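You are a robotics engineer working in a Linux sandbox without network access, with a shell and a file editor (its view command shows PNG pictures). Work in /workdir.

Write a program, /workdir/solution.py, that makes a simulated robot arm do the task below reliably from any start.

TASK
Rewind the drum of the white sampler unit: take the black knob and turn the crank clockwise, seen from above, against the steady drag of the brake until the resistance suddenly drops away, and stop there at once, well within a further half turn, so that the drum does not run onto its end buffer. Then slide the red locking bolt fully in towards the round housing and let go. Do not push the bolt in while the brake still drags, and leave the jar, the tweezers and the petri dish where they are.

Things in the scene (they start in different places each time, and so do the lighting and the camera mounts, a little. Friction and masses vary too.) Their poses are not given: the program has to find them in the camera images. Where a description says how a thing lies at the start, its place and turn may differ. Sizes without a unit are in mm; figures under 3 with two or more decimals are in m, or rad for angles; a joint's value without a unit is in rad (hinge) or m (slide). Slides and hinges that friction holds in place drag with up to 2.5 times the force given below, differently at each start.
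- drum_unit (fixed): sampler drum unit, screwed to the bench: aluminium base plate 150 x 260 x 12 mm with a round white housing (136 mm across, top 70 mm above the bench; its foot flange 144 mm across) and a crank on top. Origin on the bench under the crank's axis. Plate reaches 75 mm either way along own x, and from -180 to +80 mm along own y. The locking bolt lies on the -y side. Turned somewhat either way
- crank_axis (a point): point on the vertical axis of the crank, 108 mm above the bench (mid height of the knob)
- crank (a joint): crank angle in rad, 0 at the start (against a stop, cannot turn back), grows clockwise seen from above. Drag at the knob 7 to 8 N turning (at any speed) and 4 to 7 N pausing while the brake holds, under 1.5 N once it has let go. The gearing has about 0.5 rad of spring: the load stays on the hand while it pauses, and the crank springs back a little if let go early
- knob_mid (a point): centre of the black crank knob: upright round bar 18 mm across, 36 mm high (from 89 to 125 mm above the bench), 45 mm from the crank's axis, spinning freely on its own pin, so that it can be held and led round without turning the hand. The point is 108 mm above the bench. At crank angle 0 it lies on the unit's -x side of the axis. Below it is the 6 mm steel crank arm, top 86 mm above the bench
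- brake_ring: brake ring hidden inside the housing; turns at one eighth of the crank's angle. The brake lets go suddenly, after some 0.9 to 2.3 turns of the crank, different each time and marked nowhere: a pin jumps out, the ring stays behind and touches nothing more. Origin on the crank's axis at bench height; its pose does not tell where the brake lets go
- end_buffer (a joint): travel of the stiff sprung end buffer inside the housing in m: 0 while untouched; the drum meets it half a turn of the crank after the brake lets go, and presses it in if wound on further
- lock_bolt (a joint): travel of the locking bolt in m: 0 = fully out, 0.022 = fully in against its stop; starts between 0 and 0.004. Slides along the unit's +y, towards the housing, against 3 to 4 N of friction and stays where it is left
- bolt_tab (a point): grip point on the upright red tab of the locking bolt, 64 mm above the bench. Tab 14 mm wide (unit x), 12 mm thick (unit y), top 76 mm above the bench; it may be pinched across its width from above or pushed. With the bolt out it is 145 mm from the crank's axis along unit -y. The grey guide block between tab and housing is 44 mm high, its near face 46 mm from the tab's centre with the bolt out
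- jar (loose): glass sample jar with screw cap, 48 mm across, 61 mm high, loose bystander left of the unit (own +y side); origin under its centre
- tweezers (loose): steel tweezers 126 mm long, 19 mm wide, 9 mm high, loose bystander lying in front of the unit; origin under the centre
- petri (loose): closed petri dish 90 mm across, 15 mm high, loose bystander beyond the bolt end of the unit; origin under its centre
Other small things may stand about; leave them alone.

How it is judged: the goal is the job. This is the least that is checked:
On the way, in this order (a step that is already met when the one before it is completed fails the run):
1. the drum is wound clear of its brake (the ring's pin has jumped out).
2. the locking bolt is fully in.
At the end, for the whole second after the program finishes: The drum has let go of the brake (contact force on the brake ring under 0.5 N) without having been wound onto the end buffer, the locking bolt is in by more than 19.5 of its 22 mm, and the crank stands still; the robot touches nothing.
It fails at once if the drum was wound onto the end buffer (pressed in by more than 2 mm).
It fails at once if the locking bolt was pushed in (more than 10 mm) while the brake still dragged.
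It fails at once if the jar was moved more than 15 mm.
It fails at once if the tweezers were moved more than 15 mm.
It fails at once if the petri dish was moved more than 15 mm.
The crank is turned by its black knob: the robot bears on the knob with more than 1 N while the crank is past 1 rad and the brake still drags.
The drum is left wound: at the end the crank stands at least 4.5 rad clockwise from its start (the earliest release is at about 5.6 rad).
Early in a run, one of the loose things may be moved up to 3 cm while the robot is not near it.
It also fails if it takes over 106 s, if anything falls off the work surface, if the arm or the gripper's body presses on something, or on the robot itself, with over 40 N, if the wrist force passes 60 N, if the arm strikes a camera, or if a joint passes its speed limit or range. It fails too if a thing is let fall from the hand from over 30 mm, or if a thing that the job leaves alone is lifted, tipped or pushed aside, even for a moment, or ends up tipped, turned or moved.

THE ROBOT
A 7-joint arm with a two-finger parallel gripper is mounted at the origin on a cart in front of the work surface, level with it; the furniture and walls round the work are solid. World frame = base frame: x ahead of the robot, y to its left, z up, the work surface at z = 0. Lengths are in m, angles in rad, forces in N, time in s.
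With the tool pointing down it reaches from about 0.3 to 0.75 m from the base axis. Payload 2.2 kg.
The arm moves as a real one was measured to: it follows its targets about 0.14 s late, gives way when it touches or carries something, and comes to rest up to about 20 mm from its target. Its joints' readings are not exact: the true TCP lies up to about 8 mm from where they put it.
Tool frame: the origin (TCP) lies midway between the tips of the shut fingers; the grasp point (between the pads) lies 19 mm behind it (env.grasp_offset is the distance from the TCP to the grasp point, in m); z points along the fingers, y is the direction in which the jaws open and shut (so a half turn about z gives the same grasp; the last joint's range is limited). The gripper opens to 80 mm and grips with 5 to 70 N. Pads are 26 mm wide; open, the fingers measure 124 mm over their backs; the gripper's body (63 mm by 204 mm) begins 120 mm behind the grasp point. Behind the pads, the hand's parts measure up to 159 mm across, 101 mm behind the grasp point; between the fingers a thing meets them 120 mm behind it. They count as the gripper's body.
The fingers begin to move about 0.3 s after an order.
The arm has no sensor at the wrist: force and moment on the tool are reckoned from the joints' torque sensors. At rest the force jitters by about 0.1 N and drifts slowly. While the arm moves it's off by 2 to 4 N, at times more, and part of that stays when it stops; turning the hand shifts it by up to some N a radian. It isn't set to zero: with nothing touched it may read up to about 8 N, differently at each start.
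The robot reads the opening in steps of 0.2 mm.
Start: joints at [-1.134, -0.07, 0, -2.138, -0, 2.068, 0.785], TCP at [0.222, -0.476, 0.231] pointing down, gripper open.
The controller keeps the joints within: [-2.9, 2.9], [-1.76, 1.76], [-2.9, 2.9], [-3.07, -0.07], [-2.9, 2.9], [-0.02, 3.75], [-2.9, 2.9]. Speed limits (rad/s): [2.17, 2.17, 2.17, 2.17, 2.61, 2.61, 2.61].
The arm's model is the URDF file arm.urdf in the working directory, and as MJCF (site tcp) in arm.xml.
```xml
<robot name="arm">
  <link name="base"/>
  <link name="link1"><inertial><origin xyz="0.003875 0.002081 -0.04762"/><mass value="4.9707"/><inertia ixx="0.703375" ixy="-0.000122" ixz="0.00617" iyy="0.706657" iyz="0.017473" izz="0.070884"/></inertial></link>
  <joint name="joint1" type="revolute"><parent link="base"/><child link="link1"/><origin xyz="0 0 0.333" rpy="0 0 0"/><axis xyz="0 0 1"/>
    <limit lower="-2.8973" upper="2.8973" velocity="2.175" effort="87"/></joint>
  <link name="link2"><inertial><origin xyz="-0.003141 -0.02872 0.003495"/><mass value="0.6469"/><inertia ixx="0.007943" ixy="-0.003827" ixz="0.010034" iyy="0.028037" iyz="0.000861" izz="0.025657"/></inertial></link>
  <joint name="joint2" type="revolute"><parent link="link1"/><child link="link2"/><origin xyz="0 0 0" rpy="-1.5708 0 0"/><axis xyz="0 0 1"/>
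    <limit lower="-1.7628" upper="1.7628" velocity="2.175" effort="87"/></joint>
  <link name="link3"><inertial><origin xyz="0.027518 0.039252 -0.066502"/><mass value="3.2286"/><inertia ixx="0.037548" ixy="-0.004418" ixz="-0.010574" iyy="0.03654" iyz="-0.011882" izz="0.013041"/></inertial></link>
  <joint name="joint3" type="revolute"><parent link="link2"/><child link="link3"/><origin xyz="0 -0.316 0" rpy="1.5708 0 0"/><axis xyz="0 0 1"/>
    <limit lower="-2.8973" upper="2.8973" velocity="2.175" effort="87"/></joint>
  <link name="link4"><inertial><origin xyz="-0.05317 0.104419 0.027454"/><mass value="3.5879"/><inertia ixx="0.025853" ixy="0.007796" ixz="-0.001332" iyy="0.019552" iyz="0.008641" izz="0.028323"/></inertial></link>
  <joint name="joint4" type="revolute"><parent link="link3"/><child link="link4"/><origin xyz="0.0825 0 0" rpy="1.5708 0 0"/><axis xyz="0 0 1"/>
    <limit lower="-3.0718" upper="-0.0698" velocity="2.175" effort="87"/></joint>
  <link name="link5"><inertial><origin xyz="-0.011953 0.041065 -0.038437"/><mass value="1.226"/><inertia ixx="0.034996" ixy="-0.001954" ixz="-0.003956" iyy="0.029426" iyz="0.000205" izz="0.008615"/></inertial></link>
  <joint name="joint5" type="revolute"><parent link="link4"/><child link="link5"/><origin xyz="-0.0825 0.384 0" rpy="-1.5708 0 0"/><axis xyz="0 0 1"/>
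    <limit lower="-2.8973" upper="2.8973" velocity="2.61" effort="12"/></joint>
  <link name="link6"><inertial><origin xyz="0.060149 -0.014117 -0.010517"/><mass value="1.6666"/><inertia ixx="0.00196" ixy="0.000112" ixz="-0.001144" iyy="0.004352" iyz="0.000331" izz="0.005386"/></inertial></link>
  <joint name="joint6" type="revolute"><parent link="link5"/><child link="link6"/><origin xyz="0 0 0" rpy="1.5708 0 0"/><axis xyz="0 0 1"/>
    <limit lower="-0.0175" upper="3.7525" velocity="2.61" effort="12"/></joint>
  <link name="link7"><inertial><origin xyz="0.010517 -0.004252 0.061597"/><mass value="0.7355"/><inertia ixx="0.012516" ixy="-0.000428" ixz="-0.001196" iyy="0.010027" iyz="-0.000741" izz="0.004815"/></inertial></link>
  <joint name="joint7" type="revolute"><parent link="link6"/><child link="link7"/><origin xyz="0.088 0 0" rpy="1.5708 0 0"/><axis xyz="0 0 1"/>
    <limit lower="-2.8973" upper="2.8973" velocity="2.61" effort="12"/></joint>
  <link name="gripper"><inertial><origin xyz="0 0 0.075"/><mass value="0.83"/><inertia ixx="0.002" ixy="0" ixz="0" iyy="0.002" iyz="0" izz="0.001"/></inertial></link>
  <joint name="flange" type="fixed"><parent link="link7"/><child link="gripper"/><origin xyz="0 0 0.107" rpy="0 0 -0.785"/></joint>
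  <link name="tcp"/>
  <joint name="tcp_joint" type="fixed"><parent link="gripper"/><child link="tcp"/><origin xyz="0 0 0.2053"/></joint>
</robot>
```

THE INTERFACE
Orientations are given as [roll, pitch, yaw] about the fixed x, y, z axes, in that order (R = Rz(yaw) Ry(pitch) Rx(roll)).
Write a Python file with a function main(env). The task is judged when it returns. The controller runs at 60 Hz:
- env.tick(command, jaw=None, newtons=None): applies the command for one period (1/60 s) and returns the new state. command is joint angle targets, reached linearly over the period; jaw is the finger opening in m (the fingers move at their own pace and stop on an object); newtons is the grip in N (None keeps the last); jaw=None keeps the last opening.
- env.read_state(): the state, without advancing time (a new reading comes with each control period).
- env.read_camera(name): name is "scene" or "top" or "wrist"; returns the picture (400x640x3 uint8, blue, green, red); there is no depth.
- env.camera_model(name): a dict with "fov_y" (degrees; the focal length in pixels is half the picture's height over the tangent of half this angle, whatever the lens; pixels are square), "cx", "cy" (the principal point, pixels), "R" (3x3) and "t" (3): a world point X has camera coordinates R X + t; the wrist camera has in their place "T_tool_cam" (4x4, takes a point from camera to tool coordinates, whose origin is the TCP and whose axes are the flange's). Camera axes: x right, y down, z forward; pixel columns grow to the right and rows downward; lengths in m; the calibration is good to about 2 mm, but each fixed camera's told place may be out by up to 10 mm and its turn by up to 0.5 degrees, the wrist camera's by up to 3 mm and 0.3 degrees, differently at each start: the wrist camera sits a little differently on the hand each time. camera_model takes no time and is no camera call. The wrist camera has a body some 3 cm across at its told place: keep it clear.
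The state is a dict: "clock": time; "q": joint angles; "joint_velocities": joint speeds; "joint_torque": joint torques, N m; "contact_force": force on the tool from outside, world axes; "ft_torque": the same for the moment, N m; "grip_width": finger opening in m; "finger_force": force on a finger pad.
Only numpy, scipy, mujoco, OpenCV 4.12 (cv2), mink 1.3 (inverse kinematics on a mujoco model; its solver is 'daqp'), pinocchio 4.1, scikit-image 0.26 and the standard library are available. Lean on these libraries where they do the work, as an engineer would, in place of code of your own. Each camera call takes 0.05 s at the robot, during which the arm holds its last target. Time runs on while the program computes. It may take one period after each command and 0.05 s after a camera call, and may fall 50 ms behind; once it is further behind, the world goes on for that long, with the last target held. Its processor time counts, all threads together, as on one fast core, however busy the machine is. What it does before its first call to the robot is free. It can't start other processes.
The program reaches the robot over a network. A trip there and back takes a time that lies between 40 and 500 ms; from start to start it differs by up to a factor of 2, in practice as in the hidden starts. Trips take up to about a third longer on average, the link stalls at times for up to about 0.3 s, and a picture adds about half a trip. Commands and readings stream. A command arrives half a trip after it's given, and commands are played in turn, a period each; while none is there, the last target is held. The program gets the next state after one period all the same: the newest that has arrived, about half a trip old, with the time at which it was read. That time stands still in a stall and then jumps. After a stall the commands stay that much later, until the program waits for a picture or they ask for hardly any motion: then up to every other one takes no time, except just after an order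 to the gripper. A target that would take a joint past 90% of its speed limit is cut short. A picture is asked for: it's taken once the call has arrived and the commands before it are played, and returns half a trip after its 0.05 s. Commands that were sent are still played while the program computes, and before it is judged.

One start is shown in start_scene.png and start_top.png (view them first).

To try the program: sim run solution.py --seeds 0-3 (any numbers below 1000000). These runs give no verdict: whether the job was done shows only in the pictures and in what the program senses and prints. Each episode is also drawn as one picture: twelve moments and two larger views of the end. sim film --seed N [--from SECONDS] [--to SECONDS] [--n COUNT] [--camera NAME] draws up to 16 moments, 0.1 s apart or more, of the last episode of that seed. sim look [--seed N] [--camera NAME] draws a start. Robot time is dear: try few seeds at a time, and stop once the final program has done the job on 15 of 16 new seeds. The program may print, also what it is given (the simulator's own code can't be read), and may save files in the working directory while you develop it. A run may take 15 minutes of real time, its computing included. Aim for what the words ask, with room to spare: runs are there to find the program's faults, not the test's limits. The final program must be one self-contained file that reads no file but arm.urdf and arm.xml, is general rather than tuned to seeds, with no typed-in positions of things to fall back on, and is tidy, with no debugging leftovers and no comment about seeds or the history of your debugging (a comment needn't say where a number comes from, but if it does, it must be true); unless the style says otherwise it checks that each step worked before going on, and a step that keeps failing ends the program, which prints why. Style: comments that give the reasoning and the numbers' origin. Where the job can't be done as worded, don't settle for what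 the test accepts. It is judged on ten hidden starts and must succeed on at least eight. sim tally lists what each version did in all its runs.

View /workdir/start_scene.png

View /workdir/start_top.png

```bash
cd /workdir; ls -la; cat arm.xml; sim --help; sim run --help; sim look --help; nproc
```

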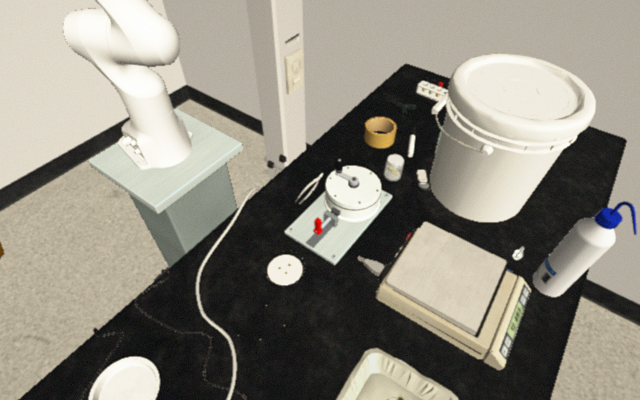

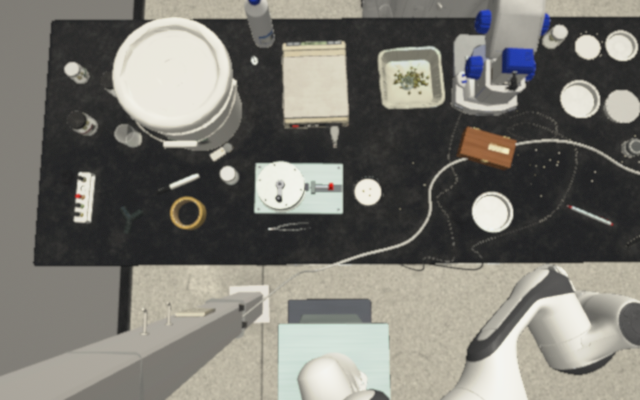

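```text
total 756
drwxr-xr-x  3 agent agent   4096 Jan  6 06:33 .
drwxr-xr-x 23 root  root    4096 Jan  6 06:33 ..
-rw-r--r--  1 agent agent   3568 Jan  1  1970 arm.urdf
-rw-r--r--  1 agent agent   2533 Jan  1  1970 arm.xml
drwxr-xr-x  2 agent agent   4096 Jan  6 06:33 pics
-rw-r--r--  1 agent agent 438507 Jan  1  1970 start_scene.png
-rw-r--r--  1 agent agent 308175 Jan  1  1970 start_top.png
<mujoco model="arm">
  <compiler angle="radian" eulerseq="XYZ"/>
  <worldbody>
    <body name="link1" pos="0 0 0.333" euler="0 0 0">
      <joint name="joint1" axis="0 0 1" range="-2.8973 2.8973" armature="0.258"/>
      <inertial pos="0.003875 0.002081 -0.04762" mass="4.9707" fullinertia="0.703375 0.706657 0.070884 -0.000122 0.00617 0.017473"/>
      <body name="link2" pos="0 0 0" euler="-1.5708 0 0">
        <joint name="joint2" axis="0 0 1" range="-1.7628 1.7628" armature="0.307"/>
        <inertial pos="-0.003141 -0.02872 0.003495" mass="0.6469" fullinertia="0.007943 0.028037 0.025657 -0.003827 0.010034 0.000861"/>
        <body name="link3" pos="0 -0.316 0" euler="1.5708 0 0">
          <joint name="joint3" axis="0 0 1" range="-2.8973 2.8973" armature="0.185"/>
          <inertial pos="0.027518 0.039252 -0.066502" mass="3.2286" fullinertia="0.037548 0.03654 0.013041 -0.004418 -0.010574 -0.011882"/>
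          <body name="link4" pos="0.0825 0 0" euler="1.5708 0 0">
            <joint name="joint4" axis="0 0 1" range="-3.0718 -0.0698" armature="0.19"/>
            <inertial pos="-0.05317 0.104419 0.027454" mass="3.5879" fullinertia="0.025853 0.019552 0.028323 0.007796 -0.001332 0.008641"/>
            <body name="link5" pos="-0.0825 0.384 0" euler="-1.5708 0 0">
              <joint name="joint5" axis="0 0 1" range="-2.8973 2.8973" armature="0.03"/>
              <inertial pos="-0.011953 0.041065 -0.038437" mass="1.226" fullinertia="0.034996 0.029426 0.008615 -0.001954 -0.003956 0.000205"/>
              <body name="link6" pos="0 0 0" euler="1.5708 0 0">
                <joint name="joint6" axis="0 0 1" range="-0.0175 3.7525" armature="0.056"/>
                <inertial pos="0.060149 -0.014117 -0.010517" mass="1.6666" fullinertia="0.00196 0.004352 0.005386 0.000112 -0.001144 0.000331"/>
                <body name="link7" pos="0.088 0 0" euler="1.5708 0 0">
                  <joint name="joint7" axis="0 0 1" range="-2.8973 2.8973" armature="0.037"/>
                  <inertial pos="0.010517 -0.004252 0.061597" mass="0.7355" fullinertia="0.012516 0.010027 0.004815 -0.000428 -0.001196 -0.000741"/>
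                  <body name="gripper" pos="0 0 0.107" euler="0 0 -0.785">
                    <inertial pos="0 0 0.075" mass="0.83" diaginertia="0.002 0.002 0.001"/>
                    <site name="tcp" pos="0 0 0.2053"/>
                  </body>
                </body>
              </body>
            </body>
          </body>
        </body>
      </body>
    </body>
  </worldbody>
</mujoco>usage: sim [-h] {run,look,film,tally} ...

positional arguments:
  {run,look,film,tally}

options:
  -h, --help            show this help message and exit
usage: sim run [-h] [--seeds SEEDS] [--film] program

positional arguments:
  program

options:
  -h, --help     show this help message and exit
  --seeds SEEDS
  --film
usage: sim look [-h] [--seed SEED] [--camera CAMERA]

options:
  -h, --help       show this help message and exit
  --seed SEED
  --camera CAMERA
4
```

```bash
cd /workdir; cat > probe0.py <<'E'
import numpy as np, cv2, pickle, time
def main(env):
    s=env.read_state(); print(s); print(env.grasp_offset, [a for a in dir(env) if not a.startswith('_')])
    d={}
    for n in ['scene','top','wrist']:
        d[n]=(env.camera_model(n),env.read_camera(n)); print(n,d[n][0], env.read_state()['clock'])
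    k=int(time.time()*1000)%10**8
    pickle.dump(d,open(f'data/start_{k}.pkl','wb')); print(k)
E
mkdir -p data; sim run probe0.py --seeds 0-1; for s in 2 3 4 5; do sim look --seed $s --camera top; done; ls pics data
```

```text
seed 0: ran (2.11 s)
  peaks (forces smoothed over 0.04 s; joint_speed as a share of its limit): {'wrist_N': 0.04, 'joint_speed': 0.0}
  printed:
    {'clock': 0.0, 'q': array([-1.13400562e+00, -6.86749625e-02,  1.48854303e-05, -2.13783874e+00,
            2.36553454e-08,  2.06781061e+00,  7.85010752e-01]), 'joint_velocities': array([-1.67023460e-03, -7.31958742e-04, -1.34284734e-03,  8.88747525e-05,
            7.29508121e-04,  2.30516018e-03,  6.61134536e-05]), 'joint_torque': array([-1.09586701e+00, -2.90124386e+01, -1.10702218e+00,  2.35164238e+01,
            2.25677861e-01,  2.62241673e+00, -2.02749681e-02]), 'contact_force': array([ 1.73406377,  0.97347003, -1.48005427]), 'ft_torque': array([ 0.14939121, -0.22880059,  0.02487047]), 'finger_force': 0.0, 'grip_width': 0.08058599999999999}
    0.0189 ['Unreachable', 'camera_model', 'grasp_offset', 'read_camera', 'read_state', 'tick']
    scene {'fov_y': 55.63610105897825, 'cx': 321.4084354862336, 'cy': 205.5164712590147, 'R': array([[ 0.80156087,  0.59764756, -0.0178202 ],
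           [ 0.42696488, -0.59299809, -0.68268167],
           [-0.41857038,  0.53960232, -0.73049858]]), 't': array([-0.39817046, -0.14307222,  1.12709285])} 0.1917
    top {'fov_y': 45.783641509739226, 'cx': 320.1279370036403, 'cy': 197.99823405575333, 'R': array([[-2.06185808e-04, -9.99998540e-01,  1.69642513e-03],
           [-9.90707573e-01, -2.64596271e-05, -1.36009203e-01],
           [ 1.36009049e-01, -1.70870439e-03, -9.90706121e-01]]), 't': array([0.03251885, 0.53517763, 1.33396359])} 0.4833
    wrist {'fov_y': 61.78979597341472, 'cx': 316.47328665981433, 'cy': 194.2539527908752, 'T_tool_cam': array([[ 4.60111261e-04, -9.61951573e-01, -2.73219617e-01,
             8.18200035e-02],
           [ 9.99999894e-01,  4.46258247e-04,  1.12848372e-04,
             6.04516259e-04],
           [ 1.33718390e-05, -2.73219640e-01,  9.61951677e-01,
            -1.86372860e-01],
           [ 0.00000000e+00,  0.00000000e+00,  0.00000000e+00,
             1.00000000e+00]])} 0.7167
    17243985
seed 1: ran (2.06 s)
  peaks (forces smoothed over 0.04 s; joint_speed as a share of its limit): {'wrist_N': 0.04, 'joint_speed': 0.0}
  printed:
    {'clock': 0.0, 'q': array([-1.13399882e+00, -6.86687251e-02,  5.39373625e-06, -2.13784552e+00,
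            1.94629147e-06,  2.06782862e+00,  7.84997300e-01]), 'joint_velocities': array([-0.00143197, -0.00012686,  0.00176572,  0.00149841,  0.00093403,
            0.0010684 ,  0.00053291]), 'joint_torque': array([  0.8740018 , -28.60563921,   0.87111551,  22.48970614,
             0.64709209,   2.2278972 ,  -0.12492499]), 'contact_force': array([-0.50687752, -2.61025771, -0.42703999]), 'ft_torque': array([-0.02819795,  0.00653674, -0.07011309]), 'finger_force': 0.0, 'grip_width': 0.08058599999999999}
    0.0189 ['Unreachable', 'camera_model', 'grasp_offset', 'read_camera', 'read_state', 'tick']
    scene {'fov_y': 55.63610105897825, 'cx': 321.4084354862336, 'cy': 205.5164712590147, 'R': array([[ 0.81292221,  0.58236394,  0.00311764],
           [ 0.43566695, -0.6045779 , -0.66684321],
           [-0.38646058,  0.54344991, -0.74519153]]), 't': array([-0.45578678, -0.16388939,  1.10747008])} 0.175
    top {'fov_y': 45.783641509739226, 'cx': 320.1279370036403, 'cy': 197.99823405575333, 'R': array([[-0.01905561, -0.99981674,  0.00183689],
           [-0.99353087,  0.01873002, -0.1120071 ],
           [ 0.11195217, -0.00395937, -0.99370571]]), 't': array([0.02962754, 0.49621985, 1.33954585])} 0.45
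    wrist {'fov_y': 61.78979597341472, 'cx': 316.47328665981433, 'cy': 194.2539527908752, 'T_tool_cam': array([[ 4.60111261e-04, -9.61951573e-01, -2.73219617e-01,
             8.18196551e-02],
           [ 9.99999894e-01,  4.46258247e-04,  1.12848372e-04,
             6.07765452e-04],
           [ 1.33718390e-05, -2.73219640e-01,  9.61951677e-01,
            -1.86372270e-01],
           [ 0.00000000e+00,  0.00000000e+00,  0.00000000e+00,
             1.00000000e+00]])} 0.675
    17244023
2 run
picture: /workdir/pics/look_1.png
picture: /workdir/pics/look_2.png
picture: /workdir/pics/look_3.png
picture: /workdir/pics/look_4.png
data:
start_17243985.pkl
start_17244023.pkl

pics:
look_1.png
look_2.png
look_3.png
look_4.png
```

```bash
cd /workdir; for s in 6 7 8 9 10 11 12 13; do sim look --seed $s --camera top; done; sim look --seed 0 --camera wrist; python -c "
import cv2,numpy as np
im=[cv2.imread(f'pics/look_{i}.png') for i in range(1,13)]
print(im[0].shape)
c=[cv2.resize(i[100:290,190:430],None,fx=2,fy=2,interpolation=cv2.INTER_CUBIC) for i in im]
cv2.imwrite('m.png',np.vstack([np.hstack(c[i:i+4]) for i in (0,4,8)]))"; ls pics
```

View /workdir/m.png

View /workdir/pics/look_13.png

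```text
picture: /workdir/pics/look_5.png
picture: /workdir/pics/look_6.png
picture: /workdir/pics/look_7.png
picture: /workdir/pics/look_8.png
picture: /workdir/pics/look_9.png
picture: /workdir/pics/look_10.png
picture: /workdir/pics/look_11.png
picture: /workdir/pics/look_12.png
picture: /workdir/pics/look_13.png
(400, 640, 3)
look_1.png
look_10.png
look_11.png
look_12.png
look_13.png
look_2.png
look_3.png
look_4.png
look_5.png
look_6.png
look_7.png
look_8.png
look_9.png
```

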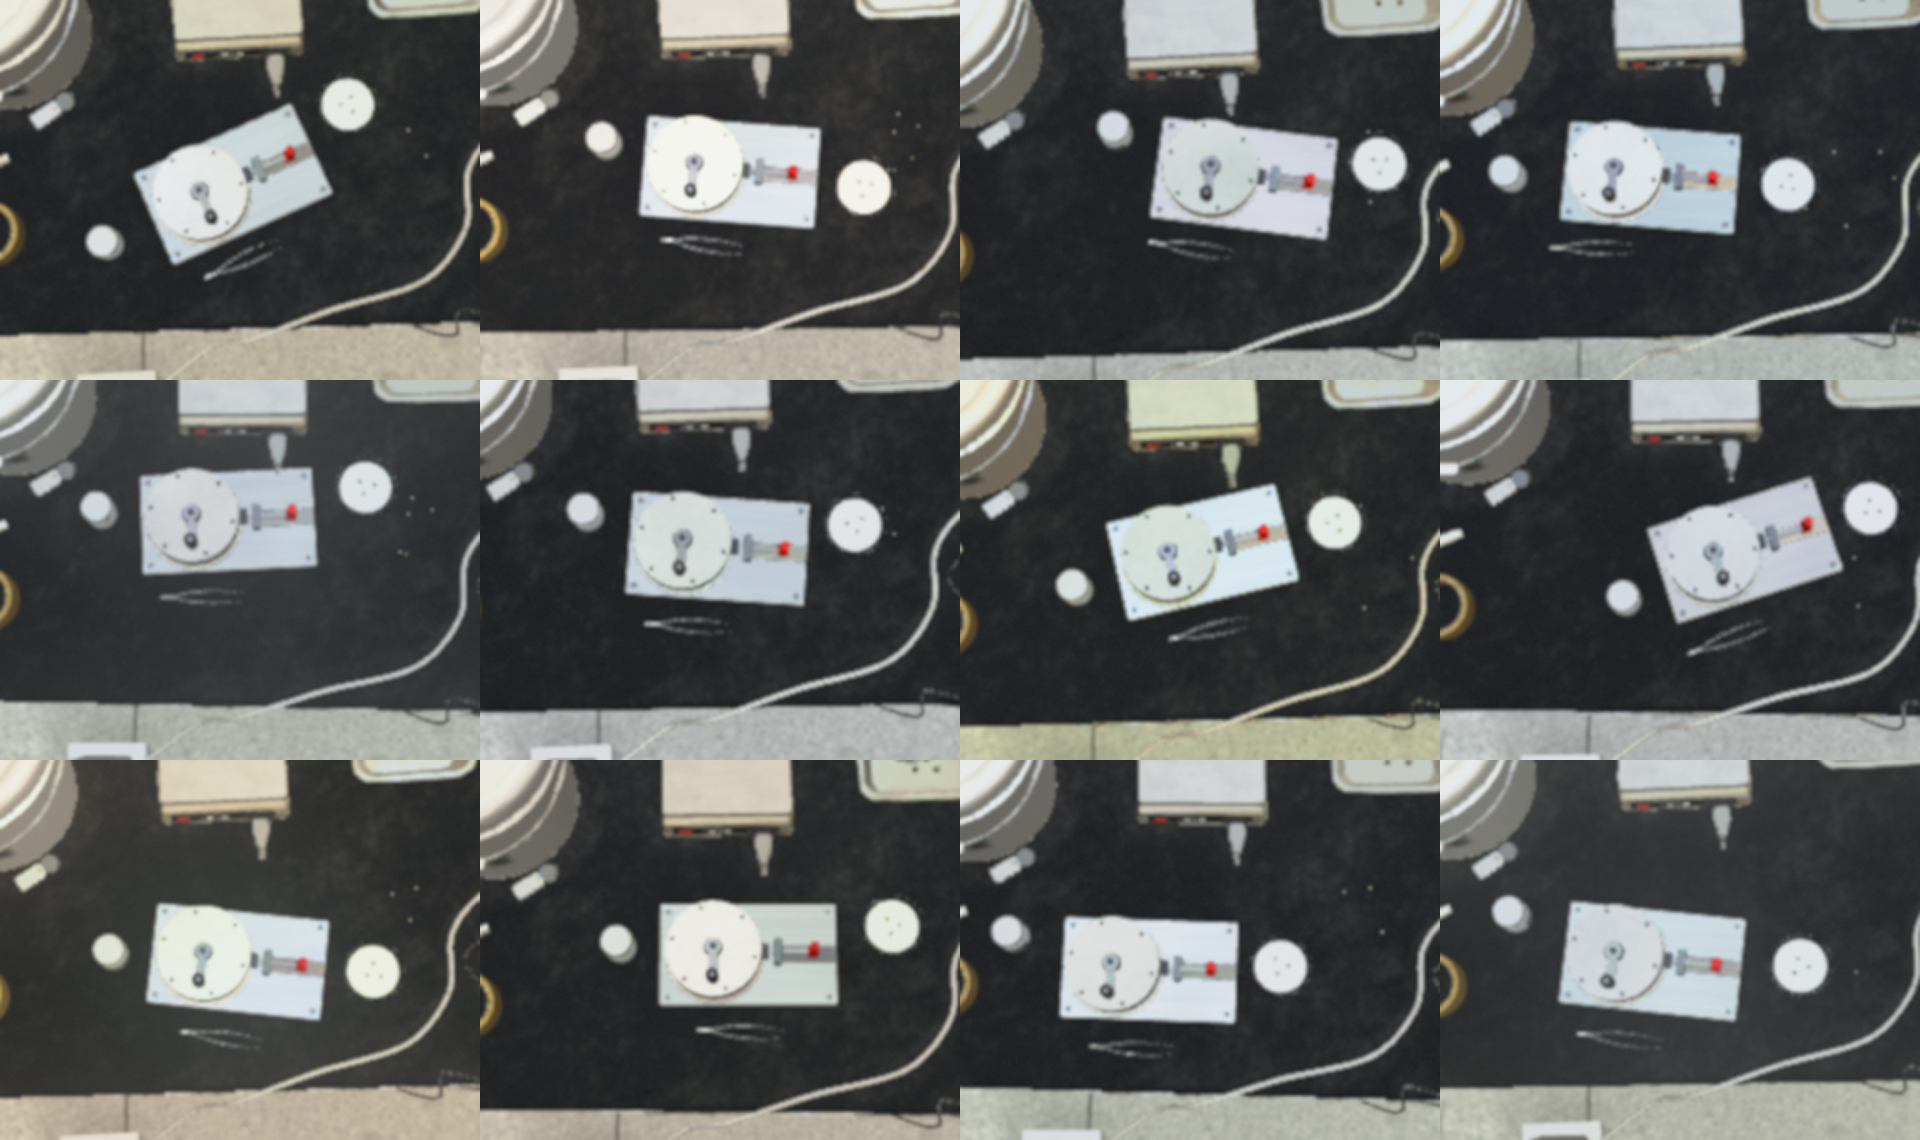

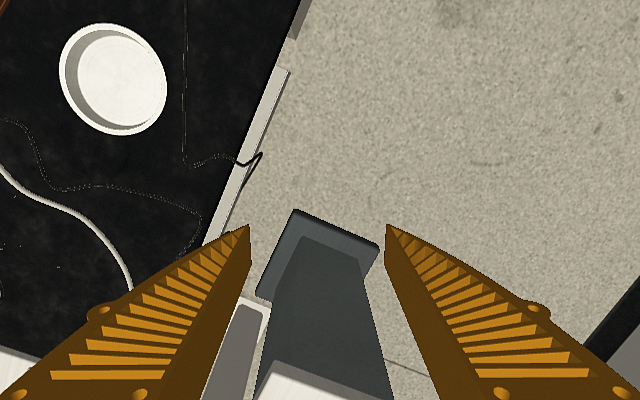

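```bash
cd /workdir; cat > lib.py <<'E'
import numpy as np, cv2, mujoco, mink
from scipy.spatial.transform import Rotation
DT=1/60
def rot2(a): return np.array([[np.cos(a),-np.sin(a)],[np.sin(a),np.cos(a)]])
def down(yaw): return Rotation.from_euler('xyz',[np.pi,0,yaw]).as_matrix()
class View:
    def __init__(s,img,m,Tt=None):
        s.img=img; s.f=img.shape[0]/2/np.tan(np.radians(m['fov_y'])/2); s.c=np.array([m['cx'],m['cy']])
        if Tt is None: s.R,s.t=np.array(m['R']),np.array(m['t'])
        else:
            T=np.linalg.inv(Tt@np.array(m['T_tool_cam'])); s.R,s.t=T[:3,:3],T[:3,3]
        s.eye=-s.R.T@s.t
    def project(s,X):
        c=np.asarray(X)@s.R.T+s.t; return c[...,:2]/c[...,2:]*s.f+s.c
    def back(s,px,z):
        px=np.asarray(px,float); d=np.concatenate([(px-s.c)/s.f,np.ones(px.shape[:-1]+(1,))],-1)@s.R
        return s.eye+d*((z-s.eye[2])/d[...,2:])
    def plan(s,z,lo,hi,step):
        x,y=np.meshgrid(np.arange(lo[0],hi[0],step),np.arange(lo[1],hi[1],step))
        p=s.project(np.dstack([x,y,np.full_like(x,z)])).astype(np.float32)
        return cv2.remap(s.img,p[...,0],p[...,1],cv2.INTER_LINEAR)
def redness(img):
    b,g,r=cv2.split(img.astype(np.float32)); return (r-np.maximum(g,b))
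def coarse(v):
    lo,hi,st=np.array([.1,-.65]),np.array([1.0,.65]),.004
    g=cv2.cvtColor(v.plan(.012,lo,hi,st),cv2.COLOR_BGR2GRAY)
    bright=(g>cv2.threshold(g,0,1,cv2.THRESH_OTSU)[0]).astype(np.float32)
    red=cv2.dilate((redness(v.plan(.07,lo,hi,st))>50).astype(np.uint8),np.ones((5,5)))
    k=np.arange(-58,59)*st; G=np.dstack(np.meshgrid(k,k)); best=(-1,)
    for yaw in np.radians(np.arange(-90,90,3)):
        u=G@rot2(yaw); d=np.maximum(abs(u[...,0])-.075,abs(u[...,1]+.05)-.13)
        ins,out=d<0,(d>0)&(d<.02)
        sc=cv2.filter2D(bright,-1,(ins/ins.sum()-out/out.sum()).astype(np.float32))
        off=np.round(rot2(yaw)@[0,-.143]/st).astype(int)
        sc*=np.roll(red,(-off[1],-off[0]),(0,1))
        _,m,_,l=cv2.minMaxLoc(sc)
        if m>best[0]: best=(m,lo+st*np.array(l),yaw)
    return best
class Arm:
    def __init__(s,env):
        s.env=env; s.m=mujoco.MjModel.from_xml_path('arm.xml'); s.cfg=mink.Configuration(s.m); s.meas=mink.Configuration(s.m)
        s.task=mink.FrameTask('tcp','site',1.,.5,lm_damping=1e-6); s.post=mink.PostureTask(s.m,1e-3)
        s.st=env.read_state(); s.cfg.update(s.st['q']); s.post.set_target(s.st['q'])
        s.log=[]; s.tag=''; s.bias=np.zeros(7)
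        T=s.pose(); s.p=T[:3,3].copy(); s.yaw=np.arctan2(T[1,0],T[0,0]); s.ph=0
    def pose(s):
        s.meas.update(s.st['q']); return s.meas.get_transform_frame_to_world('tcp','site').as_matrix()
    def step(s,p,yaw,jaw=None,N=None):
        s.p,s.yaw=np.array(p),yaw
        s.task.set_target(mink.SE3.from_rotation_and_translation(mink.SO3.from_matrix(down(yaw)),s.p))
        for _ in range(2): s.cfg.integrate_inplace(mink.solve_ik(s.cfg,[s.task,s.post],1.,'daqp',damping=1e-6),1.)
        s.st=s.env.tick(s.cfg.q+s.bias,jaw,N)
        s.log.append(dict(s.st,cmd=s.cfg.q,bias=s.bias.copy(),p=s.p,T=s.pose(),tag=s.tag,ph=s.ph))
    def move(s,p,yaw,T):
        p0,y0=s.p,s.yaw; n=int(T/DT)
        for i in range(1,n+1):
            u=i/n; u=u**3*(10-15*u+6*u*u); s.step(p0+(np.array(p)-p0)*u,y0+(yaw-y0)*u)
    def wait(s,T,jaw=None,N=None):
        for _ in range(int(T/DT)): s.step(s.p,s.yaw,jaw,N)
    def look(s):
        img=s.env.read_camera('wrist'); s.st=s.env.read_state(); return img,s.env.camera_model('wrist'),s.pose()
E
cat > t.py <<'E'
from lib import *; import pickle,glob,time
for f in glob.glob('data/start*'):
    d=pickle.load(open(f,'rb')); v=View(d['top'][1],d['top'][0]); t=time.time(); print(coarse(v),time.time()-t, v.eye, View(d['scene'][1],d['scene'][0]).eye)
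    print(v.back([[175,75],[115,75],[175,145],[235,75]],.33), v.back([[262,305]],0))
for i in range(1,13):
    v.img=cv2.imread(f'pics/look_{i}.png'); print(coarse(v))
E
python t.py
```

```text
(0.8760859370231628, array([0.54 , 0.138]), np.float64(0.0)) 0.33727288246154785 [0.34878012 0.03481232 1.39429981] [ 0.85201236 -0.45505786  0.71857147]
[[0.78671986 0.37406061 0.33      ]
 [0.7866505  0.51499088 0.33      ]
 [0.61804213 0.3670697  0.33      ]
 [0.78678924 0.23306695 0.33      ]] [[0.22899044 0.19995899 0.        ]]
(0.9266541600227356, array([0.56 , 0.094]), np.float64(0.15707963267948966)) 0.3296678066253662 [0.34360924 0.02563166 1.38664008] [ 0.86991392 -0.43550464  0.71740977]
[[0.75500773 0.35134455 0.33      ]
 [0.75755052 0.48988495 0.33      ]
 [0.59003735 0.34883191 0.33      ]
 [0.75246371 0.21273733 0.33      ]] [[0.19374716 0.19293098 0.        ]]
(0.9367415308952332, array([0.5  , 0.106]), np.float64(0.4188790204786391))
(0.9437496066093445, array([0.54 , 0.086]), np.float64(-0.10471975511965978))
(0.9224127531051636, array([0.536, 0.034]), np.float64(-0.15707963267948966))
(0.9282451272010803, array([0.536, 0.146]), np.float64(-0.10471975511965978))
(0.9201858639717102, array([0.584, 0.118]), np.float64(0.0))
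(0.919359028339386, array([0.548, 0.102]), np.float64(-0.10471975511965978))
(0.9238689541816711, array([0.524, 0.098]), np.float64(0.20943951023931956))
(0.933883011341095, array([0.524, 0.002]), np.float64(0.3141592653589793))
(0.9366586208343506, array([0.5  , 0.102]), np.float64(-0.15707963267948966))
(0.9189189672470093, array([0.504, 0.062]), np.float64(0.0))
(0.9420269131660461, array([0.484, 0.174]), np.float64(-0.05235987755982989))
(0.9388442039489746, array([0.5  , 0.142]), np.float64(-0.10471975511965978))
```

```bash
cd /workdir; cat > probe1.py <<'E'
import pickle,time
exec(open('lib.py').read())
def main(env):
    a=Arm(env)
    v=View(env.read_camera('top'),env.camera_model('top')); sc,c,yaw=coarse(v); print(sc,c,yaw)
    R=rot2(yaw); P=lambda x,y,z: np.r_[c+R@[x,y],z]; pics=[]
    a.move([.36,-.33,.30],-.75,1.2)
    a.move(P(-.06,-.05,.2),yaw,2.5); a.tag='w'; a.wait(1.5); pics.append(a.look()); print(a.pose()[:3,3]-a.p)
    a.move(P(-.045,0,.16),yaw,1); a.wait(1.2); pics.append(a.look()); print(a.pose()[:3,3]-a.p)
    a.wait(1.2,0.0,20); pics.append(a.look())
    a.tag='c'; w=.6
    for i in range(int(4*np.pi/w/DT)):
        a.ph=ph=w*i*DT; a.step(P(-.045*np.cos(ph),.045*np.sin(ph),.16),yaw)
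    a.tag='e'; a.wait(1)
    a.move(P(0,-.145,.16),yaw,1.5); a.wait(1); pics.append(a.look())
    k=int(time.time())%100000; pickle.dump((pics,a.log,c,yaw),open(f'data/p1_{k}.pkl','wb')); print(k)
E
(cat lib.py; grep -v "^exec" probe1.py) > run1.py; sim run run1.py --seeds 2; python -c "import matplotlib; print(matplotlib.__version__)"
```

```text
seed 2: ran (36.23 s, 0.4 s of it while the program computed)
  peaks (forces smoothed over 0.04 s; joint_speed as a share of its limit): {'wrist_N': 1.57, 'joint_speed': 0.18}
  printed:
    0.9015433192253113 [0.528 0.11 ] 0.3665191429188092
    [-0.00714979 -0.00204054 -0.00219504]
    [-0.00345903  0.00056521  0.00092612]
    17417
seed 2 drawn, picture: /workdir/pics/film_3_2.png
1 run
Traceback (most recent call last):
  File "<string>", line 1, in <module>
    import matplotlib; print(matplotlib.__version__)
    ^^^^^^^^^^^^^^^^^
ModuleNotFoundError: No module named 'matplotlib'
```

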